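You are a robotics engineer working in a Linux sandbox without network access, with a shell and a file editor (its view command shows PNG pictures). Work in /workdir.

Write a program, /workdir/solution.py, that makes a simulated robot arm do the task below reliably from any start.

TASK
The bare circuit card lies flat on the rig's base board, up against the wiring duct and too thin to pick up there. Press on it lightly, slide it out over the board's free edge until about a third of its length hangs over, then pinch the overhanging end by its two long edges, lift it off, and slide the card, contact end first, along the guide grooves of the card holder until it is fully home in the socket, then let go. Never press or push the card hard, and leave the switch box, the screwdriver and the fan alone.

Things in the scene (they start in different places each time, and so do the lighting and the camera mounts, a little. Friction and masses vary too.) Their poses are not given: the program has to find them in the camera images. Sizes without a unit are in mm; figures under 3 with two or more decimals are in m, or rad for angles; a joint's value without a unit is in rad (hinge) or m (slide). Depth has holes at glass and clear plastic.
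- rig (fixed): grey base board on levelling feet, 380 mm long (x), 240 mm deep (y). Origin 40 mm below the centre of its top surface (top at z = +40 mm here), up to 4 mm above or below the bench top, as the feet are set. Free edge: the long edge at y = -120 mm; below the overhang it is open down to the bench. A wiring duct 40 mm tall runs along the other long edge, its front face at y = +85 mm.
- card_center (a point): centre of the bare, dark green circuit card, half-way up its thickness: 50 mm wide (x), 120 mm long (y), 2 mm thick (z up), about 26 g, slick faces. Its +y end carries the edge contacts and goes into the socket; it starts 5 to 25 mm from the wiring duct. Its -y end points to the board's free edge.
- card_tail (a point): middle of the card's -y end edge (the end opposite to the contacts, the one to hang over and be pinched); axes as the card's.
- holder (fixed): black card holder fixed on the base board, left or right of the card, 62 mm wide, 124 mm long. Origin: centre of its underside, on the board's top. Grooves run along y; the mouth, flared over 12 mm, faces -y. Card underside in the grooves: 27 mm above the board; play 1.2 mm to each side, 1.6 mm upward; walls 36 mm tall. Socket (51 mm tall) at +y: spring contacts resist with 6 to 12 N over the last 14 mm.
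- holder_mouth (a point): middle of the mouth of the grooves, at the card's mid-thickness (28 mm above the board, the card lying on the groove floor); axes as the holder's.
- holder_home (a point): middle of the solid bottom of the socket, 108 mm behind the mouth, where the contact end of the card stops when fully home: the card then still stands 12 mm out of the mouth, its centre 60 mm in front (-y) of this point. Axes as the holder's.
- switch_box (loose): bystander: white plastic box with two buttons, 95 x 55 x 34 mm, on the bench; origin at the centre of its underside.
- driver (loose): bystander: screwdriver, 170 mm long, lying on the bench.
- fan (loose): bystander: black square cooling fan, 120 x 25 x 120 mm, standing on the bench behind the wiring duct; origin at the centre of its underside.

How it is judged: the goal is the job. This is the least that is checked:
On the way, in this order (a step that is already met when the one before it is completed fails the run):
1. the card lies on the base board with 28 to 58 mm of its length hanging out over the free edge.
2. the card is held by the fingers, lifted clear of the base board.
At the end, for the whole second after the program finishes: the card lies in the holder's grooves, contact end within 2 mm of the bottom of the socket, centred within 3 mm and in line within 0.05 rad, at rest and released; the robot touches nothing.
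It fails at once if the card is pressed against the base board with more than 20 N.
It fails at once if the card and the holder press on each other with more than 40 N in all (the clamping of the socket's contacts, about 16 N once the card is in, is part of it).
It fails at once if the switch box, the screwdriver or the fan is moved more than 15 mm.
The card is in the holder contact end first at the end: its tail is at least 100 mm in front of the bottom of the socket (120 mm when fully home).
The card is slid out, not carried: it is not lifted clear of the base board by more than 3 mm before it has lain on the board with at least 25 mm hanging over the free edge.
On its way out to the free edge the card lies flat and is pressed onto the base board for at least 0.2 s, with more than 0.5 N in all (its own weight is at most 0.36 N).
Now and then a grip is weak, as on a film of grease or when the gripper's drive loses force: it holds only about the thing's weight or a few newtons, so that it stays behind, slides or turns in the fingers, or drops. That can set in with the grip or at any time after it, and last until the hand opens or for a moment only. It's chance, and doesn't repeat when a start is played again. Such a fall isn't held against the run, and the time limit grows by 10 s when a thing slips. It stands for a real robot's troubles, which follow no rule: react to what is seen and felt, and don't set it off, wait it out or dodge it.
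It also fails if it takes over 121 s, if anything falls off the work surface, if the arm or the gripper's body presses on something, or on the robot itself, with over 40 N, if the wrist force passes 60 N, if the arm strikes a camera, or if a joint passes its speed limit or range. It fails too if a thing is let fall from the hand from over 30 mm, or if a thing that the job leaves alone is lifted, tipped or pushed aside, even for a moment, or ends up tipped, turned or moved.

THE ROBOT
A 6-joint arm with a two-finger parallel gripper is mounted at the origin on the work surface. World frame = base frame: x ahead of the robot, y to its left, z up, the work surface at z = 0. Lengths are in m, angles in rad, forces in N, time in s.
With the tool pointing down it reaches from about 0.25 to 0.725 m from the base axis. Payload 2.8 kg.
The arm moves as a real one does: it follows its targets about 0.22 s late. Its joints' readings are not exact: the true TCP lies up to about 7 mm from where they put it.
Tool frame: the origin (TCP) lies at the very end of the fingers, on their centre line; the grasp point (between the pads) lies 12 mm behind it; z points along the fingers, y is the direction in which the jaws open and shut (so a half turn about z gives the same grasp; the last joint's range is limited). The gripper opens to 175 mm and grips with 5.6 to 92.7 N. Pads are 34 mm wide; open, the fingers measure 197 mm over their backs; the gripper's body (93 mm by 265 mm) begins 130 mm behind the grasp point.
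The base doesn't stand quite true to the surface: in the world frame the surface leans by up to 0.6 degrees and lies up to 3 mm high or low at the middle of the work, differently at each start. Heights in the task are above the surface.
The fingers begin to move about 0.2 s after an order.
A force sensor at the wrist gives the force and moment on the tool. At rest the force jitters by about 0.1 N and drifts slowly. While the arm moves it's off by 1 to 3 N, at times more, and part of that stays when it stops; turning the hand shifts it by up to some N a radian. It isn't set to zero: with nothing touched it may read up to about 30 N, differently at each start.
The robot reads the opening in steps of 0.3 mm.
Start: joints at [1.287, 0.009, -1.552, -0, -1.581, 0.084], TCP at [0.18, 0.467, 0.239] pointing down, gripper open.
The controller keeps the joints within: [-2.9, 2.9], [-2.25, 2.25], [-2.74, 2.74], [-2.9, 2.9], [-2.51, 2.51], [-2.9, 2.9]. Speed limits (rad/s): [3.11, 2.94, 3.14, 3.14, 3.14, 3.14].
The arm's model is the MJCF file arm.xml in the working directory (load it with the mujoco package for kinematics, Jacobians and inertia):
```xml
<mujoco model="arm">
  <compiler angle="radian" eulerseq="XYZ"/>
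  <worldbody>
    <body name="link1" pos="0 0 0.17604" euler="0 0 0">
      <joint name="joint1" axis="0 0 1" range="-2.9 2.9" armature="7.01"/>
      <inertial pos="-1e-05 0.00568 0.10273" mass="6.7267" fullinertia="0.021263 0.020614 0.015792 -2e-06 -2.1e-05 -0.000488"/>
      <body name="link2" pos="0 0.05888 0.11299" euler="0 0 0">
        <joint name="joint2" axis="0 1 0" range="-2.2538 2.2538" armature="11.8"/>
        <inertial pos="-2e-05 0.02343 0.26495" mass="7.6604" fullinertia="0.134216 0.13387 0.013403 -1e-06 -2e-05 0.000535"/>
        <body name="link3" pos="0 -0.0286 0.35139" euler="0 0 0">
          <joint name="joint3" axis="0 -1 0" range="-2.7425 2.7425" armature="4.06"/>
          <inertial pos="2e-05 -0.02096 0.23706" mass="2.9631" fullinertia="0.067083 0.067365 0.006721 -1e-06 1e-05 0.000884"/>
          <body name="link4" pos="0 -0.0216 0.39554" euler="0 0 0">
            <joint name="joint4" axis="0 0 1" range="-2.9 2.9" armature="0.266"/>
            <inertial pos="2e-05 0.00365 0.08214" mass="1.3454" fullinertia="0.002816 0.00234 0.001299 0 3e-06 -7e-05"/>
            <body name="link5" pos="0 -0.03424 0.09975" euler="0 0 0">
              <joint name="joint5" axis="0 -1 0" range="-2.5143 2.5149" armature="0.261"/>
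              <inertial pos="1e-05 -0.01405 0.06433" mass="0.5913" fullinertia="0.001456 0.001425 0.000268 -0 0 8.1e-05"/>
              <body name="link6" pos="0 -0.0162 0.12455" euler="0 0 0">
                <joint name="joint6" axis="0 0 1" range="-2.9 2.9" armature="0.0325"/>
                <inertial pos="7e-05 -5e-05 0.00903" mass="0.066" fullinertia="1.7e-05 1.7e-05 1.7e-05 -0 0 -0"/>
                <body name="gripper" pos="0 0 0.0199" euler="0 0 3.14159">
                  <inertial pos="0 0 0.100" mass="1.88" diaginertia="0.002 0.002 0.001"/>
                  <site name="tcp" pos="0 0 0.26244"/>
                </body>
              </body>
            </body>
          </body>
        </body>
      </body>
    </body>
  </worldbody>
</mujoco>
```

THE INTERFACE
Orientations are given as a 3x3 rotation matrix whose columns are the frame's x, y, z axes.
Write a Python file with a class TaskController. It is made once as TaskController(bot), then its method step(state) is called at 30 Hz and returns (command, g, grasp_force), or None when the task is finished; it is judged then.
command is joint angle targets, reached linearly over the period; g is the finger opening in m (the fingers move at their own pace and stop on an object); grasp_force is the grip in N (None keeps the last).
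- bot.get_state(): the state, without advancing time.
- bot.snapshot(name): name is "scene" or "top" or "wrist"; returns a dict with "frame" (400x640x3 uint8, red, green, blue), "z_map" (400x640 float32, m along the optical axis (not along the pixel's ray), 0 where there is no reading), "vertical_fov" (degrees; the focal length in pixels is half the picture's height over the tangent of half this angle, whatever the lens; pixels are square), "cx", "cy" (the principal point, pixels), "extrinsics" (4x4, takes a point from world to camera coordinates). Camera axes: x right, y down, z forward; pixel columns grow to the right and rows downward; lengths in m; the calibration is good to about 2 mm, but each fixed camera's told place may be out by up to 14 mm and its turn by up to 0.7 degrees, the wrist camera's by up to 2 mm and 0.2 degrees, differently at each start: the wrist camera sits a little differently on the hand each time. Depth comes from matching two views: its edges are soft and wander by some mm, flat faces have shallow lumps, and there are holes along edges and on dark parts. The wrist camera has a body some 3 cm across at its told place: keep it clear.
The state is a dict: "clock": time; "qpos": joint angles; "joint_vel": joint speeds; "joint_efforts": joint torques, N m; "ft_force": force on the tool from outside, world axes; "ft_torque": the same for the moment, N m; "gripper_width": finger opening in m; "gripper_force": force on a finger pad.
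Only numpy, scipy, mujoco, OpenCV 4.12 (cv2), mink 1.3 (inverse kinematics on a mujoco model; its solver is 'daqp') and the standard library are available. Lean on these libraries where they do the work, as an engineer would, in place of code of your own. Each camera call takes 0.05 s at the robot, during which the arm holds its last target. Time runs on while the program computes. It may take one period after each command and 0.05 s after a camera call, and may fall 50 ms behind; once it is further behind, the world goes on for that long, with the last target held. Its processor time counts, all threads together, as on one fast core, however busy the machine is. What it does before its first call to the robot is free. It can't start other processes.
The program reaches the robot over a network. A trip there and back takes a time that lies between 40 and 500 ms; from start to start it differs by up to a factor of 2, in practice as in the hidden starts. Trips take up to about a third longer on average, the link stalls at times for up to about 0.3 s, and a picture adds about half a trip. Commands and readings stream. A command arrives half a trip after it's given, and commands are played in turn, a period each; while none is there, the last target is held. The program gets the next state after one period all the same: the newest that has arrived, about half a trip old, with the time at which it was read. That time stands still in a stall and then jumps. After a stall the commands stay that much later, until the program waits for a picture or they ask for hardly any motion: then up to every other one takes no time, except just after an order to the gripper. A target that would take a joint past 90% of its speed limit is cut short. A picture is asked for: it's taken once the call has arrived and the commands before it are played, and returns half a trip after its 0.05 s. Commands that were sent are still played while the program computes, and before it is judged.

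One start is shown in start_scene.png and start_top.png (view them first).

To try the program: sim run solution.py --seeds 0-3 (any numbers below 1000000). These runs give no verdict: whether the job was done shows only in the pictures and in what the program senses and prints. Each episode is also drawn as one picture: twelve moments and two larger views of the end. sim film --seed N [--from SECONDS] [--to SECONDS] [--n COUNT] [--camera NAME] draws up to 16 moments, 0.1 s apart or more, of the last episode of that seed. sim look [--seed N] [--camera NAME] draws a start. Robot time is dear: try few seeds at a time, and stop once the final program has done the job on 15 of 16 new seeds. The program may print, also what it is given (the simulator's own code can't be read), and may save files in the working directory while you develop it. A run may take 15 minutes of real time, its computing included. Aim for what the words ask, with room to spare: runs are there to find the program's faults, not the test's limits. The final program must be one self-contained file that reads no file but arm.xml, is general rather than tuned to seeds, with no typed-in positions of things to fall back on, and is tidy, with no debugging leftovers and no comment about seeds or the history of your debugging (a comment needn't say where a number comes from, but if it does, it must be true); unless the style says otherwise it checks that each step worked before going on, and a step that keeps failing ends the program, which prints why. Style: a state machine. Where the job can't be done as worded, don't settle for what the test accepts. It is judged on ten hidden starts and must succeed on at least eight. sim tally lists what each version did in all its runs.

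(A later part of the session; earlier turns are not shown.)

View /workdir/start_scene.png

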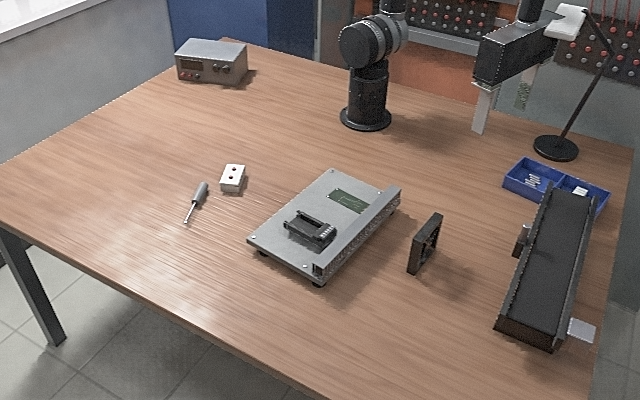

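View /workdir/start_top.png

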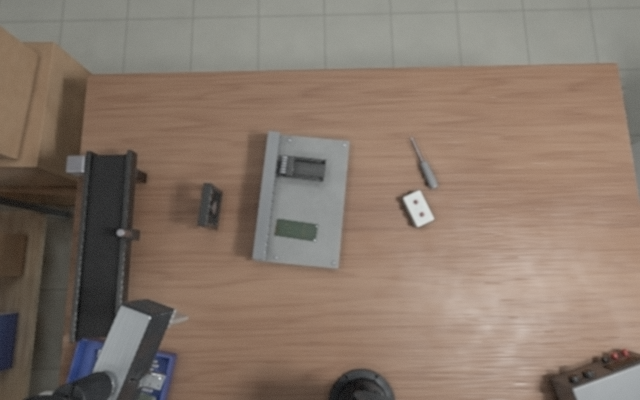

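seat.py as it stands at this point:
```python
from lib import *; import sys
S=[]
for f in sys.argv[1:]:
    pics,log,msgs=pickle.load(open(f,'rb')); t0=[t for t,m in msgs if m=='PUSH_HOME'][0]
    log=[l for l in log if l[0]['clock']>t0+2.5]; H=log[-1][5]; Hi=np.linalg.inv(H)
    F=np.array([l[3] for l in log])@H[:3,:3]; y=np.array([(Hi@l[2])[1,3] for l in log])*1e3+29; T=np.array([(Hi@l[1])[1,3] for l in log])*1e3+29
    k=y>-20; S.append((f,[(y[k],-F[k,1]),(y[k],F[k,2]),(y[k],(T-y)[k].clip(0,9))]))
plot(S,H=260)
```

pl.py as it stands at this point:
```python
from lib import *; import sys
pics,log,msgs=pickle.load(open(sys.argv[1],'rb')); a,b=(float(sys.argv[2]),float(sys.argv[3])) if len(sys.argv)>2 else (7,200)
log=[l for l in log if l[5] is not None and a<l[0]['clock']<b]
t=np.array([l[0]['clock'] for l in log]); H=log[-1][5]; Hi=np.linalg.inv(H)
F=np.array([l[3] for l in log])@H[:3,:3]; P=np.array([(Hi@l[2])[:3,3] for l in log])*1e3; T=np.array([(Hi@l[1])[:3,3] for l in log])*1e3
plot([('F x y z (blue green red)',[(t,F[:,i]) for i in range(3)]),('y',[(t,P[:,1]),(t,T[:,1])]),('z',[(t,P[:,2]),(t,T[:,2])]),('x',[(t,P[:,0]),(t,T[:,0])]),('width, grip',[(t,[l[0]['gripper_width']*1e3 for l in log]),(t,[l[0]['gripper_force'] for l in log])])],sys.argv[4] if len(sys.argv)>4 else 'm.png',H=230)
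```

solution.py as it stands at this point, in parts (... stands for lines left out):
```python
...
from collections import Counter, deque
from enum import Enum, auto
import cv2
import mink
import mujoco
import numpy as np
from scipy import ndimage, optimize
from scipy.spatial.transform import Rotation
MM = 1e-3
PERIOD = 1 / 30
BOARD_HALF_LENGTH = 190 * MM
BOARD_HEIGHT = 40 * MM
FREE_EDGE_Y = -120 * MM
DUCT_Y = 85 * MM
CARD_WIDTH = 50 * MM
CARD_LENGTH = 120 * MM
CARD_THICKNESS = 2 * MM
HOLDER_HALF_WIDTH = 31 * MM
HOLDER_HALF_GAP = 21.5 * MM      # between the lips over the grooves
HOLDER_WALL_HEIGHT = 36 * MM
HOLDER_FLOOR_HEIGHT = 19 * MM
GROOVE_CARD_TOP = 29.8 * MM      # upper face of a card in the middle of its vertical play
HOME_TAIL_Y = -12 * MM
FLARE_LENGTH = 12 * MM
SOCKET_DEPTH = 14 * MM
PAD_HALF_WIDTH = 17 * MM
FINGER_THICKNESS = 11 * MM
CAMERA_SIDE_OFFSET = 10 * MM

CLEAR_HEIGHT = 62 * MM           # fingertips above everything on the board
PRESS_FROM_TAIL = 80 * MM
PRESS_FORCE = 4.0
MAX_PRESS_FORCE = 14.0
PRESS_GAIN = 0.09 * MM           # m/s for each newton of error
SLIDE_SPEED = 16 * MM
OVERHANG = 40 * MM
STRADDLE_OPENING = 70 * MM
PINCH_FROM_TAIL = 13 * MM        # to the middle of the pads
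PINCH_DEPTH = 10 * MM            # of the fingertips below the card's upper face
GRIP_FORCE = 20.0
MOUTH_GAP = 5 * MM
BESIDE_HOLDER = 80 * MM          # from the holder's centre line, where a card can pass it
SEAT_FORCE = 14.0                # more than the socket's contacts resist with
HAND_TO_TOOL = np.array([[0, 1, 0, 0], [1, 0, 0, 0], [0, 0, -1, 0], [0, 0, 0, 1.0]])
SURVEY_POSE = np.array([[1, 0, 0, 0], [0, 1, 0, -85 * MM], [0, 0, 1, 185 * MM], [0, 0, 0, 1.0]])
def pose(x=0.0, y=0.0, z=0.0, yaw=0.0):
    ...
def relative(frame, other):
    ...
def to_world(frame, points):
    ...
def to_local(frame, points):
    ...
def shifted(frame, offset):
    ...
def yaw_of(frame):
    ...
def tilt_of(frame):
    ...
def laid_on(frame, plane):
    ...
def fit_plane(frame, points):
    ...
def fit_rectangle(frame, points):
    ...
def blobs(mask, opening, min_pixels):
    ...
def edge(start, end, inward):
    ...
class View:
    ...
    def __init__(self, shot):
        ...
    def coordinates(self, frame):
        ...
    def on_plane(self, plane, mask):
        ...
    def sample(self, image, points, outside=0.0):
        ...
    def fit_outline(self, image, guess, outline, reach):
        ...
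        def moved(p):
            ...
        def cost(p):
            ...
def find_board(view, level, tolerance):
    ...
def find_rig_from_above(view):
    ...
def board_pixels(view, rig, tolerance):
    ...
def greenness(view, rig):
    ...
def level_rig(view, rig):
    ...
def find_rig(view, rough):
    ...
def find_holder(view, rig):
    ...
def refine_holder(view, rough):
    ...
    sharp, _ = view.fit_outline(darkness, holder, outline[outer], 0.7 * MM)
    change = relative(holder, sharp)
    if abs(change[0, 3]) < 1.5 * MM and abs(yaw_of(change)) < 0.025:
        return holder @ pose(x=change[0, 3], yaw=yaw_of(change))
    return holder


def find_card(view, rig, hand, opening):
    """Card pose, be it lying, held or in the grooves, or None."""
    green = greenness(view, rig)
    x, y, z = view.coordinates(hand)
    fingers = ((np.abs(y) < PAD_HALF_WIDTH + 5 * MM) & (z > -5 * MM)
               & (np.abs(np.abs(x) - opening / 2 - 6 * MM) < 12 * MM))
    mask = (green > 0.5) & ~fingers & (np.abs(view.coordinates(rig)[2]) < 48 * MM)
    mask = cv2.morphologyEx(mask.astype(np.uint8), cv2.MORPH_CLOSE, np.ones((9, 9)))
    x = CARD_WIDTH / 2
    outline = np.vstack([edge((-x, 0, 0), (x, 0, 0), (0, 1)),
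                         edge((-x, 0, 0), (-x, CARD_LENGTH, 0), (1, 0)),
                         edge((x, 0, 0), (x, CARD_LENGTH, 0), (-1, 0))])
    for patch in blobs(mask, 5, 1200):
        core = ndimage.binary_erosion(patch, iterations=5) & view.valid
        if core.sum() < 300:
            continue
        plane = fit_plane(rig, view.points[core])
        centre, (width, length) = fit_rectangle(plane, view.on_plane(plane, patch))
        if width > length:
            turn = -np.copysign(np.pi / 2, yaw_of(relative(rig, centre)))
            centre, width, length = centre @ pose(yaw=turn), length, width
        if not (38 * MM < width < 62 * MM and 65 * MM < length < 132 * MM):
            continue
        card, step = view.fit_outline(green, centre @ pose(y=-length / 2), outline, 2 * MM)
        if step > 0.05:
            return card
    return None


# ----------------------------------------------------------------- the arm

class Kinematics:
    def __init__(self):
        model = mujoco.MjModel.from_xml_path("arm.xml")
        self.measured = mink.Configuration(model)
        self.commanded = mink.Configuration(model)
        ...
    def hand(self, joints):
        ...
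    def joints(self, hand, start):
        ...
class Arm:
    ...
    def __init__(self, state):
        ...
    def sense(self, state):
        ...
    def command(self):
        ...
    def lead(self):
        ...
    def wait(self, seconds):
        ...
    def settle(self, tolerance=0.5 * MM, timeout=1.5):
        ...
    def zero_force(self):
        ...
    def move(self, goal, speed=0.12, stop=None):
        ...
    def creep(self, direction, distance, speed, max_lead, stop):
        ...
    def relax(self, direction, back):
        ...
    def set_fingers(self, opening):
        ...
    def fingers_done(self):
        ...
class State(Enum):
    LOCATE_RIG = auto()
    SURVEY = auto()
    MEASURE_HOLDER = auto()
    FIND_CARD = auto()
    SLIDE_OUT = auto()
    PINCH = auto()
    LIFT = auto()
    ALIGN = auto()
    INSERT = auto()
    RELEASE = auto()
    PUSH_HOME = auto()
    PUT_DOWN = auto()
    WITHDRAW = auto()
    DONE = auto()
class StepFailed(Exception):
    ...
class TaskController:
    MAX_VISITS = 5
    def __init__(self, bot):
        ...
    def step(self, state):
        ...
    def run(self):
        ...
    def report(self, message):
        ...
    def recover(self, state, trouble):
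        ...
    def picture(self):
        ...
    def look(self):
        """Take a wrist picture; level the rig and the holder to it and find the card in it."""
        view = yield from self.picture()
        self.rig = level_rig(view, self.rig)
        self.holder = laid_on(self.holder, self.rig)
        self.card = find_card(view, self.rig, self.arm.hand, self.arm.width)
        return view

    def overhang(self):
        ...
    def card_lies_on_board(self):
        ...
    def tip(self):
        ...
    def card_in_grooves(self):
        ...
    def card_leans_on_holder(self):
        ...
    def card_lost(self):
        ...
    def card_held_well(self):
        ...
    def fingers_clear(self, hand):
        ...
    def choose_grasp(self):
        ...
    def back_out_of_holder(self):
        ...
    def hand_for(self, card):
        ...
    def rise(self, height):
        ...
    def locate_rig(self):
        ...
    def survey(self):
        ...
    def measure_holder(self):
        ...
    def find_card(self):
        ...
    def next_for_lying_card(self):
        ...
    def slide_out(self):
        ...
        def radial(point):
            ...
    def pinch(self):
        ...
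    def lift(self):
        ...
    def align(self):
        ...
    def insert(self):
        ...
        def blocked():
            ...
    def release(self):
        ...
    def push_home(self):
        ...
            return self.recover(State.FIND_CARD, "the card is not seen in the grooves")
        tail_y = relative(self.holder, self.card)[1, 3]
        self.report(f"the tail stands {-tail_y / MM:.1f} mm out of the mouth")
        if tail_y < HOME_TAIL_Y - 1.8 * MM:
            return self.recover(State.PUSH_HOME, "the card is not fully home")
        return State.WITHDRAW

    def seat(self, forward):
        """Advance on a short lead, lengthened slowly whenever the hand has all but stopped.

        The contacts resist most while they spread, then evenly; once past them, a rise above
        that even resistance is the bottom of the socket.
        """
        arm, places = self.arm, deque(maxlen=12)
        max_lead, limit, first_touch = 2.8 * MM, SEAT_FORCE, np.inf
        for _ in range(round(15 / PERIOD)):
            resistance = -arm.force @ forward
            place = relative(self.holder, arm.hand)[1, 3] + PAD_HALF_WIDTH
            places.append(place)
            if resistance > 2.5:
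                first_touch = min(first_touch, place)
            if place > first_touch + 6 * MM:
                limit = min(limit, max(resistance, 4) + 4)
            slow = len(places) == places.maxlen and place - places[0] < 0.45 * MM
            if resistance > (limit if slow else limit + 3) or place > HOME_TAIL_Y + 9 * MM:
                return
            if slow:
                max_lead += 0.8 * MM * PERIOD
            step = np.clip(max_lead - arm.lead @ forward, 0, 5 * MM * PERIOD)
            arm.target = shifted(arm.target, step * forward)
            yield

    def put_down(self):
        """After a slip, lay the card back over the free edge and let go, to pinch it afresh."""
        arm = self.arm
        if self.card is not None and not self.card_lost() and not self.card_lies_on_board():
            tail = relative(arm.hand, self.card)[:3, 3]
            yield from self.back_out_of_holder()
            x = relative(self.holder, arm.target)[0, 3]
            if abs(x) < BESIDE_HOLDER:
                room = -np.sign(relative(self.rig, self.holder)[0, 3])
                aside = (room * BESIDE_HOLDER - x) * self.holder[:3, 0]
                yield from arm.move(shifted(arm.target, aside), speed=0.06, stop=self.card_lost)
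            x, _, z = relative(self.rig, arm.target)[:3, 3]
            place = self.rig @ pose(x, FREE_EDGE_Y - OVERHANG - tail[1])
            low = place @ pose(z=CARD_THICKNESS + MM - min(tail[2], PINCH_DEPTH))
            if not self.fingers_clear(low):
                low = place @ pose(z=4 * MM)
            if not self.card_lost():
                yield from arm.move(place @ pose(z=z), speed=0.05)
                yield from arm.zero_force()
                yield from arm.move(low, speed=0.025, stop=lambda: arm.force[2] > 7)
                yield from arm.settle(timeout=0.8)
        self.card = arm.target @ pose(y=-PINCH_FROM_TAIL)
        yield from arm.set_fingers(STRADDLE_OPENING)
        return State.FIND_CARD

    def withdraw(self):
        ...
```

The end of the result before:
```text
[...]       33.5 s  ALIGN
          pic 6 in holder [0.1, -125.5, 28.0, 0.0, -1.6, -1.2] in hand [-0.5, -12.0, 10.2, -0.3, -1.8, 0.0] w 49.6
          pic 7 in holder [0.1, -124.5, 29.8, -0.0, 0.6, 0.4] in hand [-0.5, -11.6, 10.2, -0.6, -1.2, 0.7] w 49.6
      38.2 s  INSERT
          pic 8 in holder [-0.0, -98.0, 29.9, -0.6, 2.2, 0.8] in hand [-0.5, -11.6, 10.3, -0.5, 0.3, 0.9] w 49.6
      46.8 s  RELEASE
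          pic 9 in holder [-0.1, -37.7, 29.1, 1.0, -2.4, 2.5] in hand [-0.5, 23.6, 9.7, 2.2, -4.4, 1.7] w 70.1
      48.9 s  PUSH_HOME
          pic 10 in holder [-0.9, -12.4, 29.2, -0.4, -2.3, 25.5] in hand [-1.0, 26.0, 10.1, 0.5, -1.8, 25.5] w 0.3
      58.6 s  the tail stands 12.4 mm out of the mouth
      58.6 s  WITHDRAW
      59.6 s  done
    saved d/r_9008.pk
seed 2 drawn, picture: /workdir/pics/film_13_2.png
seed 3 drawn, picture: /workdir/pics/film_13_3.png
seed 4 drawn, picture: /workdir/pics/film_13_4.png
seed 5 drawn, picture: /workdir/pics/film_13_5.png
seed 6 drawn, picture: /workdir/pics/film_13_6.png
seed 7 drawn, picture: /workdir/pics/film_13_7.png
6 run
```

```bash
cd /workdir; python seat.py d/r_7305.pk d/r_7304.pk d/r_7311.pk d/r_9008.pk; python pl.py d/r_9008.pk 9 60 m2.png; cat > t2.py <<'E'
from solution import *
import pickle,sys
rows=[]
for a in sys.argv[1:]:
    f,k=a.split(':'); p=pickle.load(open(f'd/r_{f}.pk','rb'))[0][int(k)]; v=View(p)
    c=find_card(v,p['rig'],p['hand'],p['width']); im=p['frame'][...,::-1].copy(); g=cv2.cvtColor((greenness(v,p['rig'])*255).astype('u1'),cv2.COLOR_GRAY2BGR)
    if c is not None:
        l=to_local(v.camera,to_world(c,np.array([[-25,0,0],[25,0,0],[25,120,0],[-25,120,0]])*MM)); uv=l[:,:2]/l[:,2:]*v.focal+v.centre
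        cv2.polylines(g,[(uv*16).astype('i4')],True,(0,0,255),1,cv2.LINE_AA,4)
    rows.append(np.hstack([im,g])[:320])
cv2.imwrite('m3.png',np.vstack(rows))
E
python t2.py 9005:2 9008:2 7304:7 7311:7 7309:8
```

View /workdir/m.png

View /workdir/m2.png

View /workdir/m3.png

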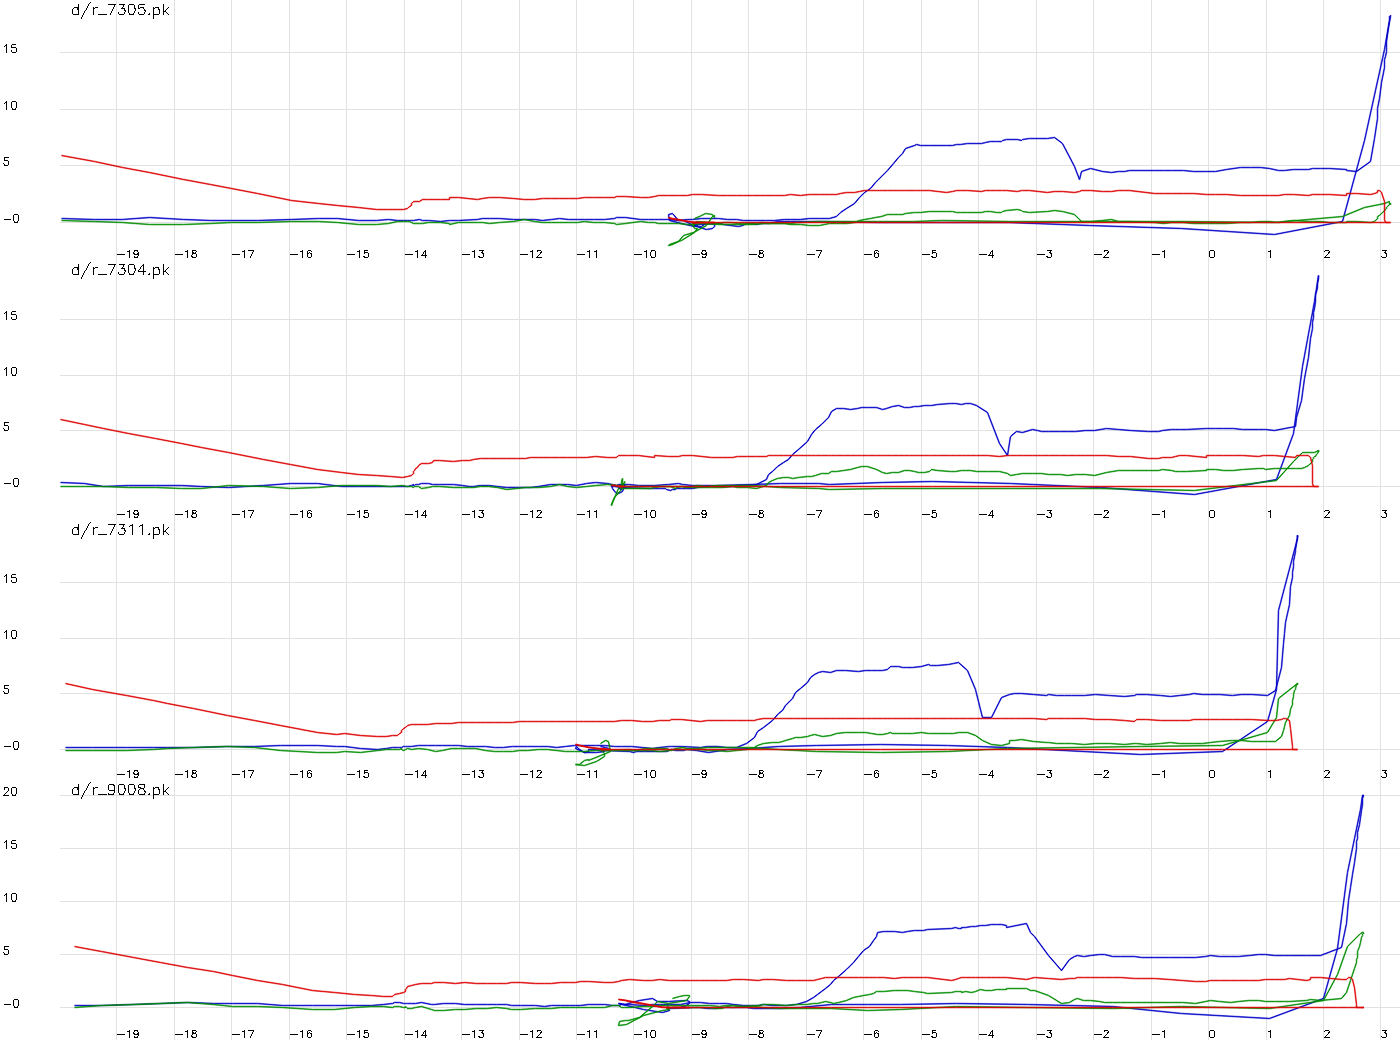

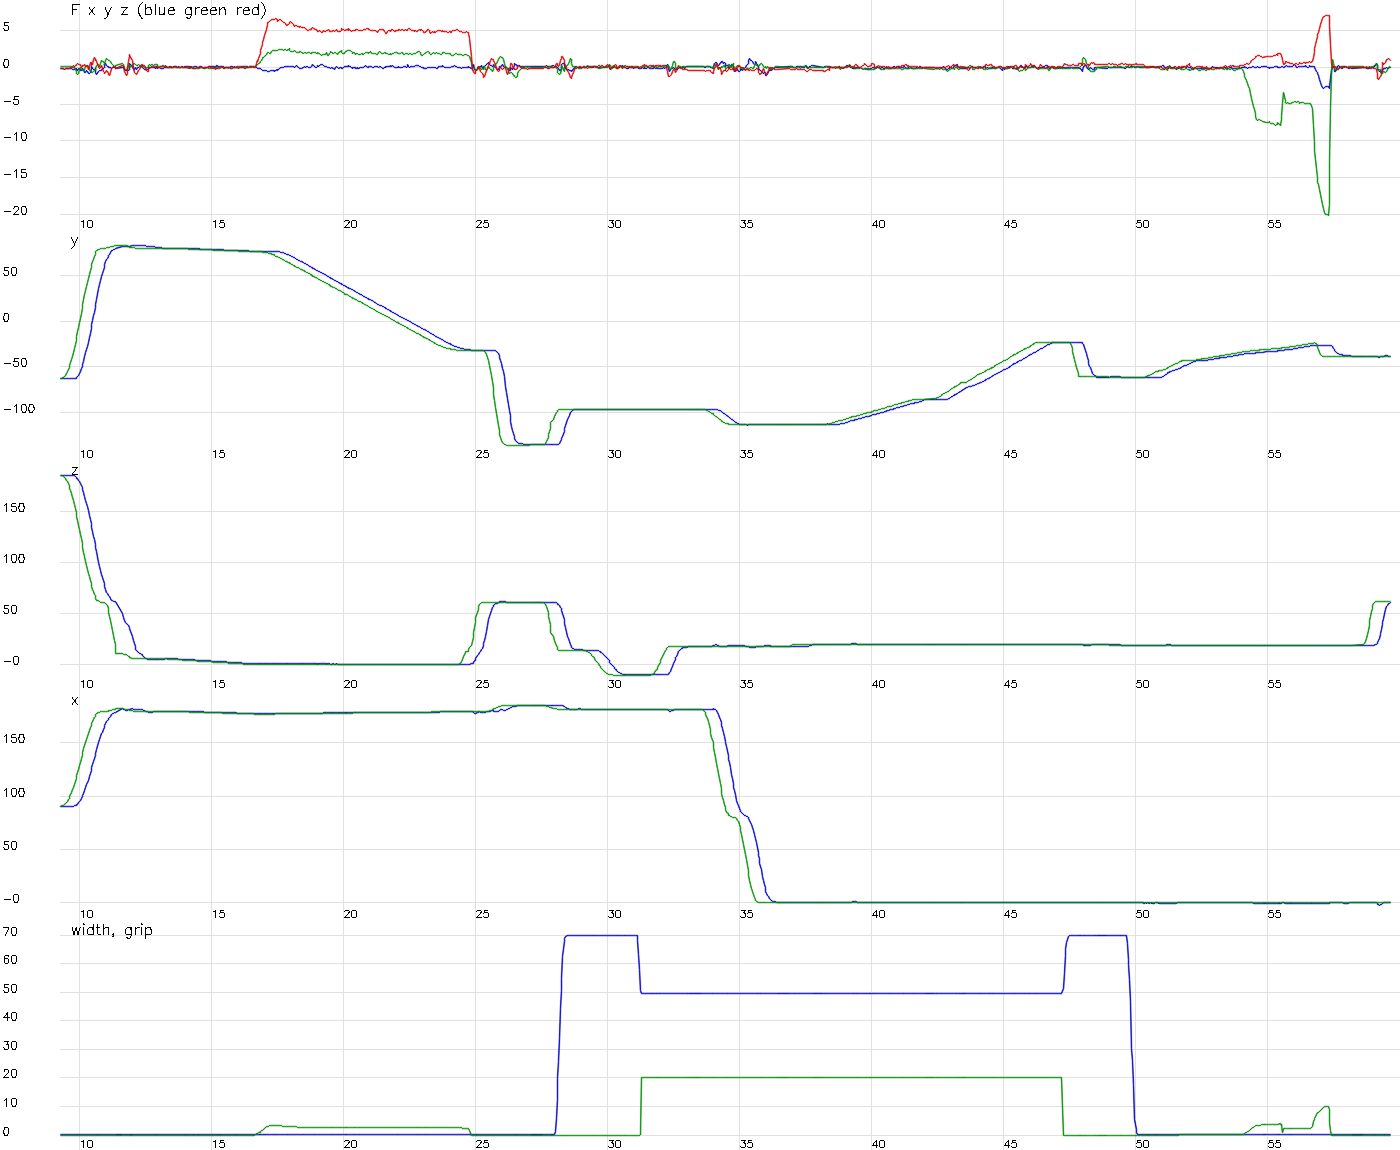

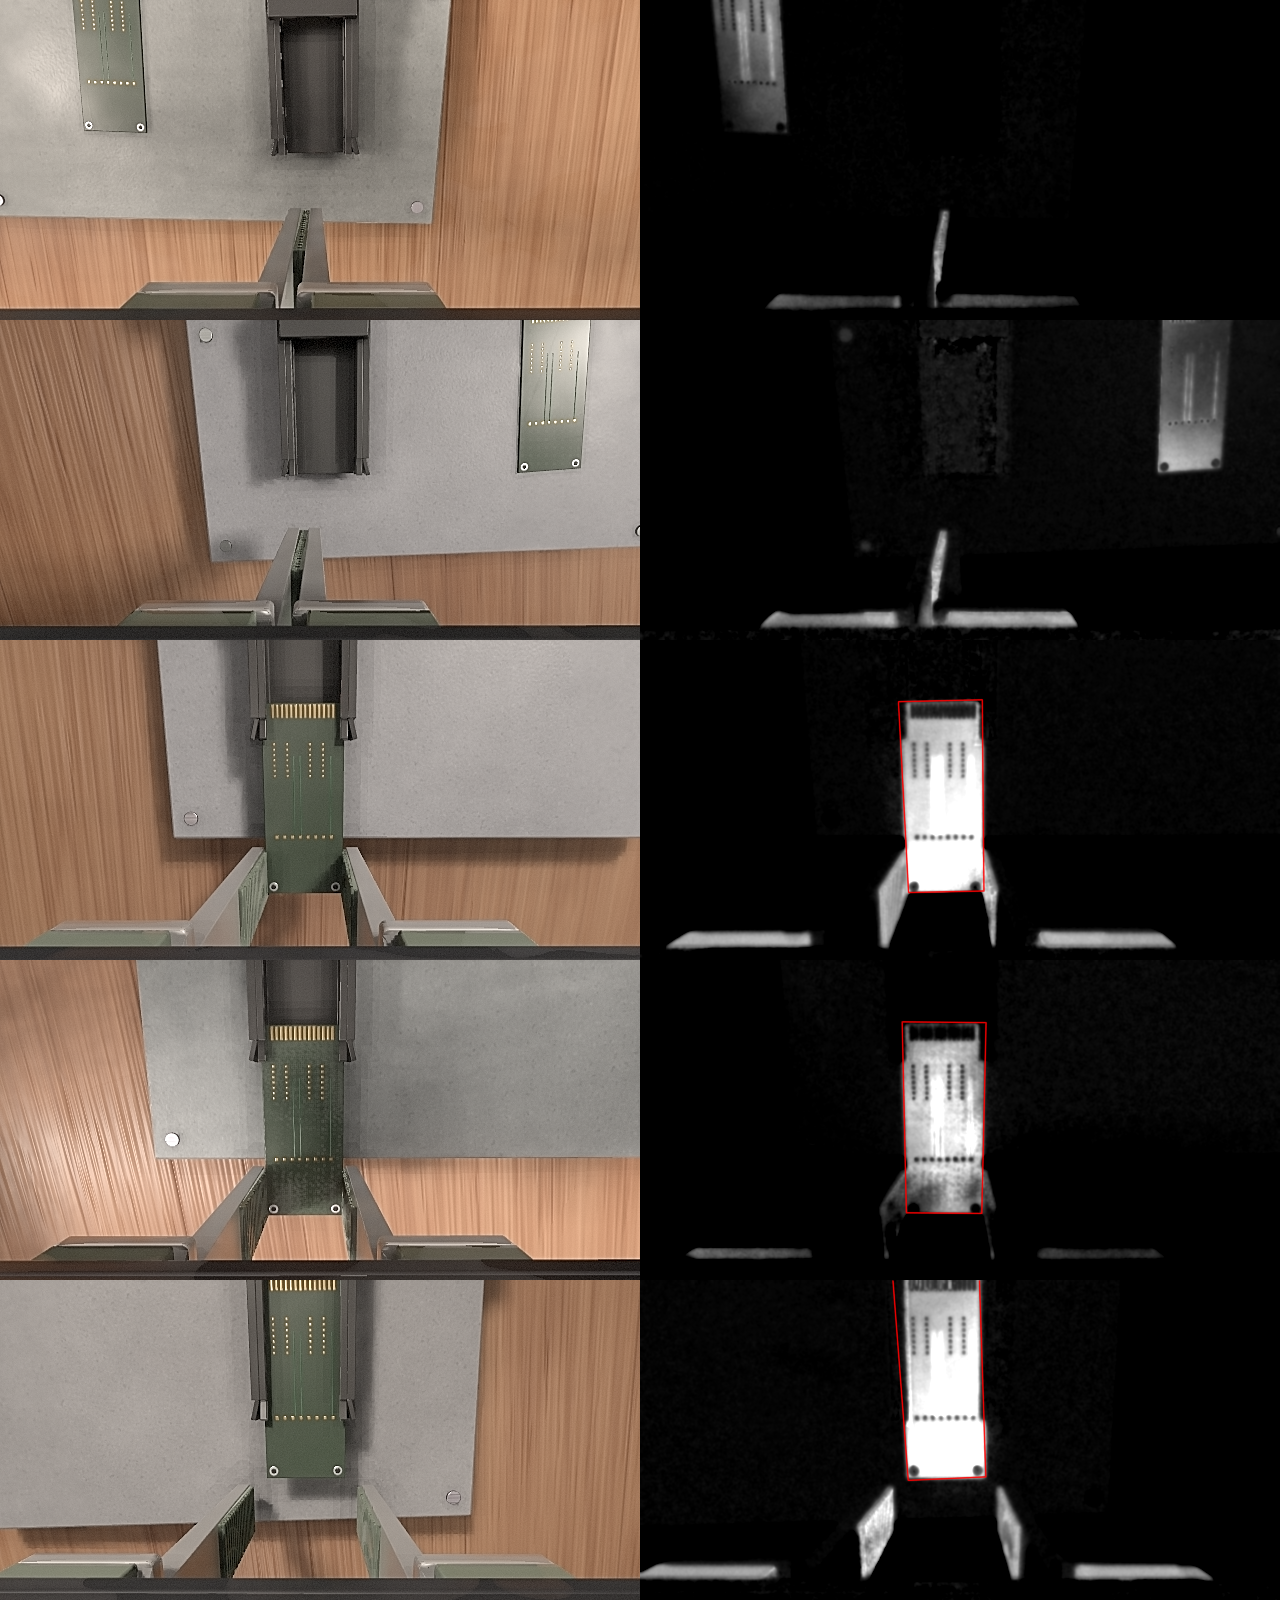

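```bash
cd /workdir; cat > ed.py <<'E'
s=open('solution.py').read()
def rep(a,b):
    global s
    assert s.count(a)==1,(s.count(a),a); s=s.replace(a,b)
def between(a,b,new):
    global s
    i=s.index(a); j=s.index(b,i); s=s[:i]+new+s[j:]
def save(): open('solution.py','w').write(s)
E
python - <<'E'
from ed import *
between("def find_card(view","# ----------------------------------------------------------------- the arm",'''def unexplained_pixels(view, rig, holder, hand, opening):
    """Pixels near the board's level that show neither board, duct, holder nor fingers."""
    x, y, z = view.coordinates(rig)
    smooth = cv2.GaussianBlur(z, (0, 0), 2.0)
    known = (np.abs(z) > 48 * MM) | (y > DUCT_Y - 3 * MM)
    known |= (np.abs(smooth) < CARD_THICKNESS / 2) & (y > FREE_EDGE_Y + 3 * MM)
    x, y, z = view.coordinates(holder)
    known |= ((np.abs(x) < HOLDER_HALF_WIDTH + 3 * MM) & (y > 0)
              & (np.abs(z - GROOVE_CARD_TOP + MM) > 5 * MM))
    x, y, z = view.coordinates(hand)
    known |= ((np.abs(y) < PAD_HALF_WIDTH + 5 * MM) & (z > -5 * MM)
              & (np.abs(np.abs(x) - (opening + FINGER_THICKNESS) / 2) < FINGER_THICKNESS))
    return ~known


def find_card(view, rig, holder, hand, opening):
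    """Card pose, be it lying, held or in the grooves, or None.

    Glare can wash out much of the green, so a green patch is only the seed from which the
    card's flat face is grown in the depth picture.
    """
    green = greenness(view, rig)
    free = unexplained_pixels(view, rig, holder, hand, opening)
    coloured = cv2.morphologyEx((free & (green > 0.3)).astype(np.uint8), cv2.MORPH_CLOSE,
                                np.ones((9, 9)))
    x = CARD_WIDTH / 2
    outline = np.vstack([edge((-x, 0, 0), (x, 0, 0), (0, 1)),
                         edge((-x, 0, 0), (-x, CARD_LENGTH, 0), (1, 0)),
                         edge((x, 0, 0), (x, CARD_LENGTH, 0), (-1, 0))])
    for seed in blobs(coloured, 9, 400):
        face = seed
        for _ in range(3):
            core = ndimage.binary_erosion(face, iterations=4) & view.valid
            plane = fit_plane(rig, view.points[core if core.sum() > 100 else face])
            flat = np.abs(cv2.GaussianBlur(view.coordinates(plane)[2], (0, 0), 2.0)) < MM
            face = np.any([seed] + [b for b in blobs(flat & free, 9, 100) if b[seed].any()], axis=0)
        centre, (width, length) = fit_rectangle(plane, view.on_plane(plane, face))
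        if width > length:
            turn = -np.copysign(np.pi / 2, yaw_of(relative(rig, centre)))
            centre, width, length = centre @ pose(yaw=turn), length, width
        if not (38 * MM < width < 62 * MM and 65 * MM < length < 132 * MM):
            continue
        card, step = view.fit_outline(green, centre @ pose(y=-length / 2), outline, 2.5 * MM)
        if step > 0.04:
            return view.fit_outline(green, card, outline, 1.0 * MM)[0]
    return None


''')
rep("find_card(view, self.rig, self.arm.hand","find_card(view, self.rig, self.holder, self.arm.hand")
rep("PRESS_FORCE = 4.0","PRESS_FORCE = 5.0")
between("    def seat(","    def put_down",'''    def seat(self, forward):
        """Advance on a short lead, lengthened only while the hand has all but stopped.

        The contacts resist most while they spread, then evenly; once past them, a rise above
        that even resistance is the bottom of the socket.
        """
        arm, places = self.arm, deque(maxlen=12)
        extra_lead, limit, first_touch = 0.0, SEAT_FORCE, np.inf
        for _ in range(round(15 / PERIOD)):
            resistance = -arm.force @ forward
            place = relative(self.holder, arm.hand)[1, 3] + PAD_HALF_WIDTH
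            places.append(place)
            if resistance > 2.5:
                first_touch = min(first_touch, place)
            if place > first_touch + 5.5 * MM:
                limit = min(limit, max(resistance, 4) + 3.5)
            slow = len(places) == places.maxlen and place - places[0] < 0.4 * MM
            if resistance > (limit if slow else limit + 2) or place > HOME_TAIL_Y + 9 * MM:
                return
            extra_lead = max(0, extra_lead + (0.8 if slow else -0.8) * MM * PERIOD)
            max_lead = (2.5 if place < first_touch else 1.3) * MM + extra_lead
            step = np.clip(max_lead - arm.lead @ forward, 0, 5 * MM * PERIOD)
            arm.target = shifted(arm.target, step * forward)
            yield

''')
save()
E
sed -i "s/find_card(v,p\['rig'\],/find_card(v,p['rig'],p['holder'],/" t2.py
cat > t3.py <<'E'
from solution import *
import pickle,glob,time,sys
sh=lambda T:None if T is None else np.round(np.r_[T[:3,3]*1e3,Rotation.from_matrix(T[:3,:3]).as_rotvec()*1e3],1).tolist()
for f in (sys.argv[1:] or sorted(glob.glob('d/r_*'))):
    for k,p in enumerate(pickle.load(open(f,'rb'))[0]):
        if 'rig' not in p: continue
        t=time.time(); v=View(p); c=find_card(v,p['rig'],p['holder'],p['hand'],p['width'])
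        r=lambda c:None if c is None else relative(p['holder'],c)
        print(f[4:-3],k,sh(r(p['card'])),'->',sh(r(c)),round(time.time()-t,2))
E
OMP_NUM_THREADS=1 python t3.py
```

```text
5102 2 [165.1, 16.1, 2.1, -0.7, 2.0, 93.4] -> [165.0, 16.2, 2.2, -0.8, 1.1, 94.5] 0.2
5102 3 [167.0, -103.4, 2.0, -0.2, 1.4, 76.9] -> [167.0, -104.0, 2.0, 0.6, -0.2, 75.8] 0.16
5102 4 [167.4, -102.8, 29.6, -0.1, -2.4, 84.5] -> [167.5, -102.8, 29.6, -0.1, -2.1, 83.0] 0.17
5102 5 [-0.1, -125.3, 28.8, -0.5, -0.6, -3.0] -> [0.0, -125.2, 28.8, -0.5, 0.2, -3.4] 0.16
5102 6 [-0.0, -125.0, 29.7, -0.2, 1.0, -0.5] -> [0.2, -124.8, 29.7, -0.2, 1.6, 0.2] 0.15
5102 7 [-0.4, -97.9, 29.8, -0.8, 0.2, -9.4] -> [0.1, -97.8, 29.8, -1.0, 1.1, -3.7] 0.17
5102 8 [0.1, -39.6, 29.0, 0.1, -2.2, -30.3] -> [0.5, -39.4, 29.0, 0.1, -0.9, -14.2] 0.15
5102 9 [0.7, -39.6, 29.0, 0.1, -2.1, 21.3] -> [0.5, -39.5, 29.0, 0.7, -1.4, -23.0] 0.16
5102 10 [0.8, -12.6, 29.0, -0.6, -1.2, -21.0] -> [0.5, -12.5, 29.0, -0.3, -0.7, -1.4] 0.16
5103 2 [173.6, -5.2, 2.0, -0.4, 3.5, -19.8] -> [173.7, -5.0, 2.0, 0.2, 4.3, -17.2] 0.15
5103 3 [170.2, -101.7, 2.0, -0.5, 1.1, 5.1] -> [169.3, -102.2, 2.0, -0.4, 1.3, -5.6] 0.14
5103 4 [167.7, -101.4, 1.9, 1.2, -1.2, 9.5] -> [167.7, -101.2, 1.8, 1.5, -0.2, 6.9] 0.15
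5103 5 [168.1, -101.5, 1.9, 0.5, -0.0, 11.4] -> [167.4, -101.9, 1.9, 0.3, 0.2, 2.4] 0.14
5103 6 [166.9, -100.8, 29.8, -71.8, -5.7, 16.0] -> [166.8, -101.1, 29.8, -71.7, -5.7, 12.6] 0.16
5103 7 [167.2, -105.4, 1.9, -0.1, 0.3, 20.0] -> [166.9, -105.5, 1.9, 0.0, 1.1, 14.0] 0.12
5103 8 [165.7, -105.3, 29.7, -1.3, 0.7, 8.4] -> [165.7, -105.5, 29.6, -0.6, 1.4, 5.8] 0.11
5103 9 [-0.0, -125.1, 28.5, 0.7, -2.6, -1.4] -> [0.2, -125.3, 28.5, 0.7, -2.3, -1.3] 0.11
5103 10 [0.5, -125.1, 30.4, 1.0, -1.3, 1.5] -> [0.4, -125.4, 30.4, 1.1, 0.1, -2.0] 0.11
5103 11 [0.2, -125.0, 29.9, -0.7, 0.8, 0.1] -> [0.1, -125.2, 29.9, -0.4, 1.7, -3.2] 0.11
5103 12 [-0.0, -98.0, 29.7, -1.8, 1.1, 1.9] -> [-0.4, -98.2, 29.7, -1.5, 1.4, -9.2] 0.12
5103 13 [0.6, -39.2, 29.0, 0.7, -1.3, 32.9] -> [0.2, -39.2, 29.0, 0.6, -1.1, -16.7] 0.12
5103 14 [0.8, -12.3, 29.1, -0.5, -1.4, 16.3] -> [1.3, -12.3, 29.1, -0.3, -1.9, -12.9] 0.11
7304 2 [181.1, -6.8, 2.0, 1.0, 4.7, -49.3] -> [180.8, -6.6, 2.0, 0.0, 3.2, -50.4] 0.1
7304 3 [176.5, -105.9, 2.0, -0.1, 3.3, -42.5] -> [176.7, -106.3, 2.0, 0.5, 2.7, -39.0] 0.12
7304 4 [176.8, -105.8, 29.6, -0.9, 2.7, -35.4] -> [176.4, -105.6, 29.6, -1.2, 1.4, -37.6] 0.12
7304 5 [-0.3, -124.4, 28.7, -0.8, -0.5, -3.9] -> [-0.3, -124.7, 28.7, -0.6, -0.8, -1.4] 0.11
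7304 6 [0.2, -125.1, 29.8, 1.4, -2.3, 0.9] -> [0.3, -125.3, 29.8, 1.3, -2.3, 3.7] 0.11
7304 7 [1.0, -98.2, 29.7, 0.8, -0.5, 18.9] -> [0.4, -98.2, 29.7, 0.5, -0.5, 12.0] 0.11
7304 8 [0.4, -37.7, 29.0, -0.2, 1.5, 15.0] -> [0.1, -37.4, 29.0, 0.0, 0.5, 10.3] 0.1
7304 9 [-0.7, -12.6, 29.0, -0.3, 0.6, 33.3] -> [0.1, -12.6, 29.0, 0.1, 1.3, 25.7] 0.11
7305 2 [156.6, 6.0, 1.9, 0.6, 3.9, -22.0] -> [156.5, 6.0, 1.9, 0.3, 3.0, -21.1] 0.11
7305 3 [159.0, -103.7, 1.9, 1.5, 0.3, -20.6] -> [159.1, -104.2, 2.0, 0.7, 2.0, -19.7] 0.15
7305 4 [158.6, -102.7, 1.9, 0.9, -2.7, -20.0] -> [158.3, -103.5, 1.8, 1.4, -1.1, -23.2] 0.16
7305 5 [159.1, -103.5, 1.9, 0.9, 2.5, -21.1] -> [158.9, -103.9, 1.9, 1.3, 4.3, -23.5] 0.16
7305 6 [159.8, -103.1, 29.3, -0.4, 0.4, -7.6] -> [159.4, -103.1, 29.3, -0.3, 1.0, -10.9] 0.17
7305 7 [0.1, -124.9, 28.2, -0.3, -0.9, 2.0] -> [-0.2, -124.9, 28.2, -0.1, -0.2, 0.3] 0.18
7305 8 [-0.1, -124.7, 29.8, -0.7, -0.4, 0.3] -> [-0.4, -124.6, 29.8, -0.7, 0.5, -1.6] 0.17
7305 9 [-0.0, -98.1, 29.8, -0.3, -0.4, -0.8] -> [-0.4, -98.3, 29.8, -0.3, -0.0, -2.0] 0.17
7305 10 [0.6, -37.8, 28.9, -0.1, -1.4, 23.3] -> [0.2, -37.7, 28.9, 0.1, -0.7, 2.1] 0.16
7305 11 [0.2, -12.7, 28.9, 0.6, -3.2, -14.7] -> [-0.0, -12.7, 28.9, 0.7, -3.6, 1.0] 0.17
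7309 2 [-169.8, -7.7, 2.1, -0.5, -1.6, -36.9] -> [-169.5, -7.4, 2.1, -0.8, -1.6, -37.2] 0.17
7309 3 [-164.9, -119.1, 2.2, -1.5, -0.1, -31.2] -> [-164.9, -119.5, 2.2, -1.1, 0.6, -31.4] 0.16
7309 4 [-164.0, -118.3, 29.7, -1.7, -1.0, -18.4] -> [-164.3, -118.6, 29.7, -1.7, 0.6, -22.5] 0.15
7309 5 [-0.1, -124.9, 31.3, 1.6, 0.4, -1.7] -> [-0.6, -125.4, 31.3, 1.5, 0.6, -7.7] 0.12
7309 6 [-0.2, -125.5, 29.8, 1.3, 1.7, -4.6] -> [-0.4, -125.9, 29.8, 0.9, 1.7, -7.8] 0.13
7309 7 [0.4, -97.4, 29.8, -0.7, -0.7, 5.3] -> [-0.3, -97.9, 29.7, -0.5, -1.8, -7.8] 0.15
7309 8 [0.8, -37.5, 29.0, 0.9, 2.7, 36.7] -> [0.1, -37.4, 29.0, 0.9, 2.4, -26.8] 0.15
7309 9 [0.1, -12.2, 29.1, -0.2, -0.4, -29.4] -> [-0.1, -12.5, 29.1, 0.2, 0.7, -34.7] 0.17
7311 2 [172.6, 3.5, 2.1, 0.1, 2.5, -45.6] -> [172.3, 3.7, 2.1, -0.2, 2.8, -45.8] 0.17
7311 3 [168.4, -104.5, 2.0, -0.4, 1.5, -37.7] -> [169.6, -105.1, 2.0, -0.4, 2.6, -25.5] 0.15
7311 4 [168.6, -104.5, 29.7, -1.1, 0.4, -31.3] -> [169.3, -104.9, 29.7, -0.8, 0.4, -25.9] 0.13
7311 5 [0.0, -125.6, 28.5, -1.3, -1.1, -1.4] -> [2.3, -125.2, 28.5, -0.8, -0.8, 20.8] 0.18
7311 6 [-0.0, -124.9, 29.7, 0.4, 1.0, -0.0] -> [2.2, -124.5, 29.7, 1.1, 0.4, 22.4] 0.17
7311 7 [-0.6, -98.0, 29.7, 1.4, 0.7, -13.3] -> [-0.2, -97.9, 29.7, 1.6, 0.7, -5.0] 0.16
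7311 8 [0.2, -38.3, 29.1, -0.1, 0.9, -16.4] -> [0.9, -38.4, 29.1, 0.5, 1.4, 38.0] 0.15
7311 9 [0.8, -12.3, 29.1, 0.2, 1.0, -29.6] -> [-0.0, -12.3, 29.1, -0.2, 0.9, -0.3] 0.15
9005 2 None -> [-164.0, 18.2, 1.9, -0.4, -4.3, -34.1] 0.14
9005 3 [-159.9, 17.1, 2.0, 1.3, -1.0, -51.3] -> [-160.4, 17.4, 2.0, -0.3, -5.2, -56.4] 0.13
9005 4 [-164.6, -94.0, 1.9, 2.4, 2.5, -55.4] -> [-163.1, -94.7, 1.9, 1.0, 1.9, -35.9] 0.15
9005 5 [-164.0, -94.3, 29.7, -1.4, 2.1, -45.3] -> [-163.9, -93.7, 29.7, -0.9, 2.2, -45.8] 0.15
9005 6 [-0.0, -124.7, 31.2, 0.4, -1.2, 0.4] -> [-0.2, -124.4, 31.1, 1.0, -0.9, -2.6] 0.15
9005 7 [-0.2, -124.7, 29.6, 1.4, 0.4, 1.0] -> [-0.8, -124.4, 29.6, 1.8, 0.6, -6.6] 0.15
9005 8 [-0.0, -98.4, 29.7, -0.2, 0.9, -1.1] -> [0.1, -98.2, 29.7, 0.2, 1.4, -1.6] 0.13
9005 9 [0.9, -38.1, 29.1, 0.9, 2.2, 28.9] -> [0.5, -38.0, 29.1, 1.1, 2.1, 0.6] 0.13
9005 10 [1.0, -12.5, 29.1, 0.7, 3.0, -16.9] -> [0.4, -12.5, 29.1, 0.6, 2.3, 0.7] 0.15
9008 2 None -> [185.4, 4.0, 2.1, -2.2, 2.1, 78.3] 0.14
9008 3 [182.2, -2.7, 2.1, -2.9, -10.0, 60.8] -> [182.2, -2.5, 2.1, -2.1, -8.6, 58.7] 0.13
9008 4 [182.3, -109.7, 2.0, 1.3, -3.8, 56.5] -> [182.6, -109.9, 2.0, 0.7, -2.6, 60.8] 0.14
9008 5 [181.7, -108.2, 29.8, -1.6, -0.6, 57.8] -> [181.4, -108.5, 29.8, -1.2, -1.0, 55.7] 0.13
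9008 6 [0.1, -125.5, 28.0, 0.0, -1.6, -1.2] -> [-0.0, -125.4, 28.0, -0.1, -1.0, -0.9] 0.13
9008 7 [0.1, -124.5, 29.8, -0.0, 0.6, 0.4] -> [-0.2, -124.8, 29.8, -0.4, 0.7, -0.9] 0.13
9008 8 [-0.0, -98.0, 29.9, -0.6, 2.2, 0.8] -> [-0.1, -98.3, 29.9, -0.7, 1.7, 0.9] 0.13
9008 9 [-0.1, -37.7, 29.1, 1.0, -2.4, 2.5] -> [0.1, -36.8, 29.1, 1.6, -2.0, 10.7] 0.13
9008 10 [-0.9, -12.4, 29.2, -0.4, -2.3, 25.5] -> [-0.1, -11.8, 29.2, -0.1, -2.2, 1.4] 0.14
```

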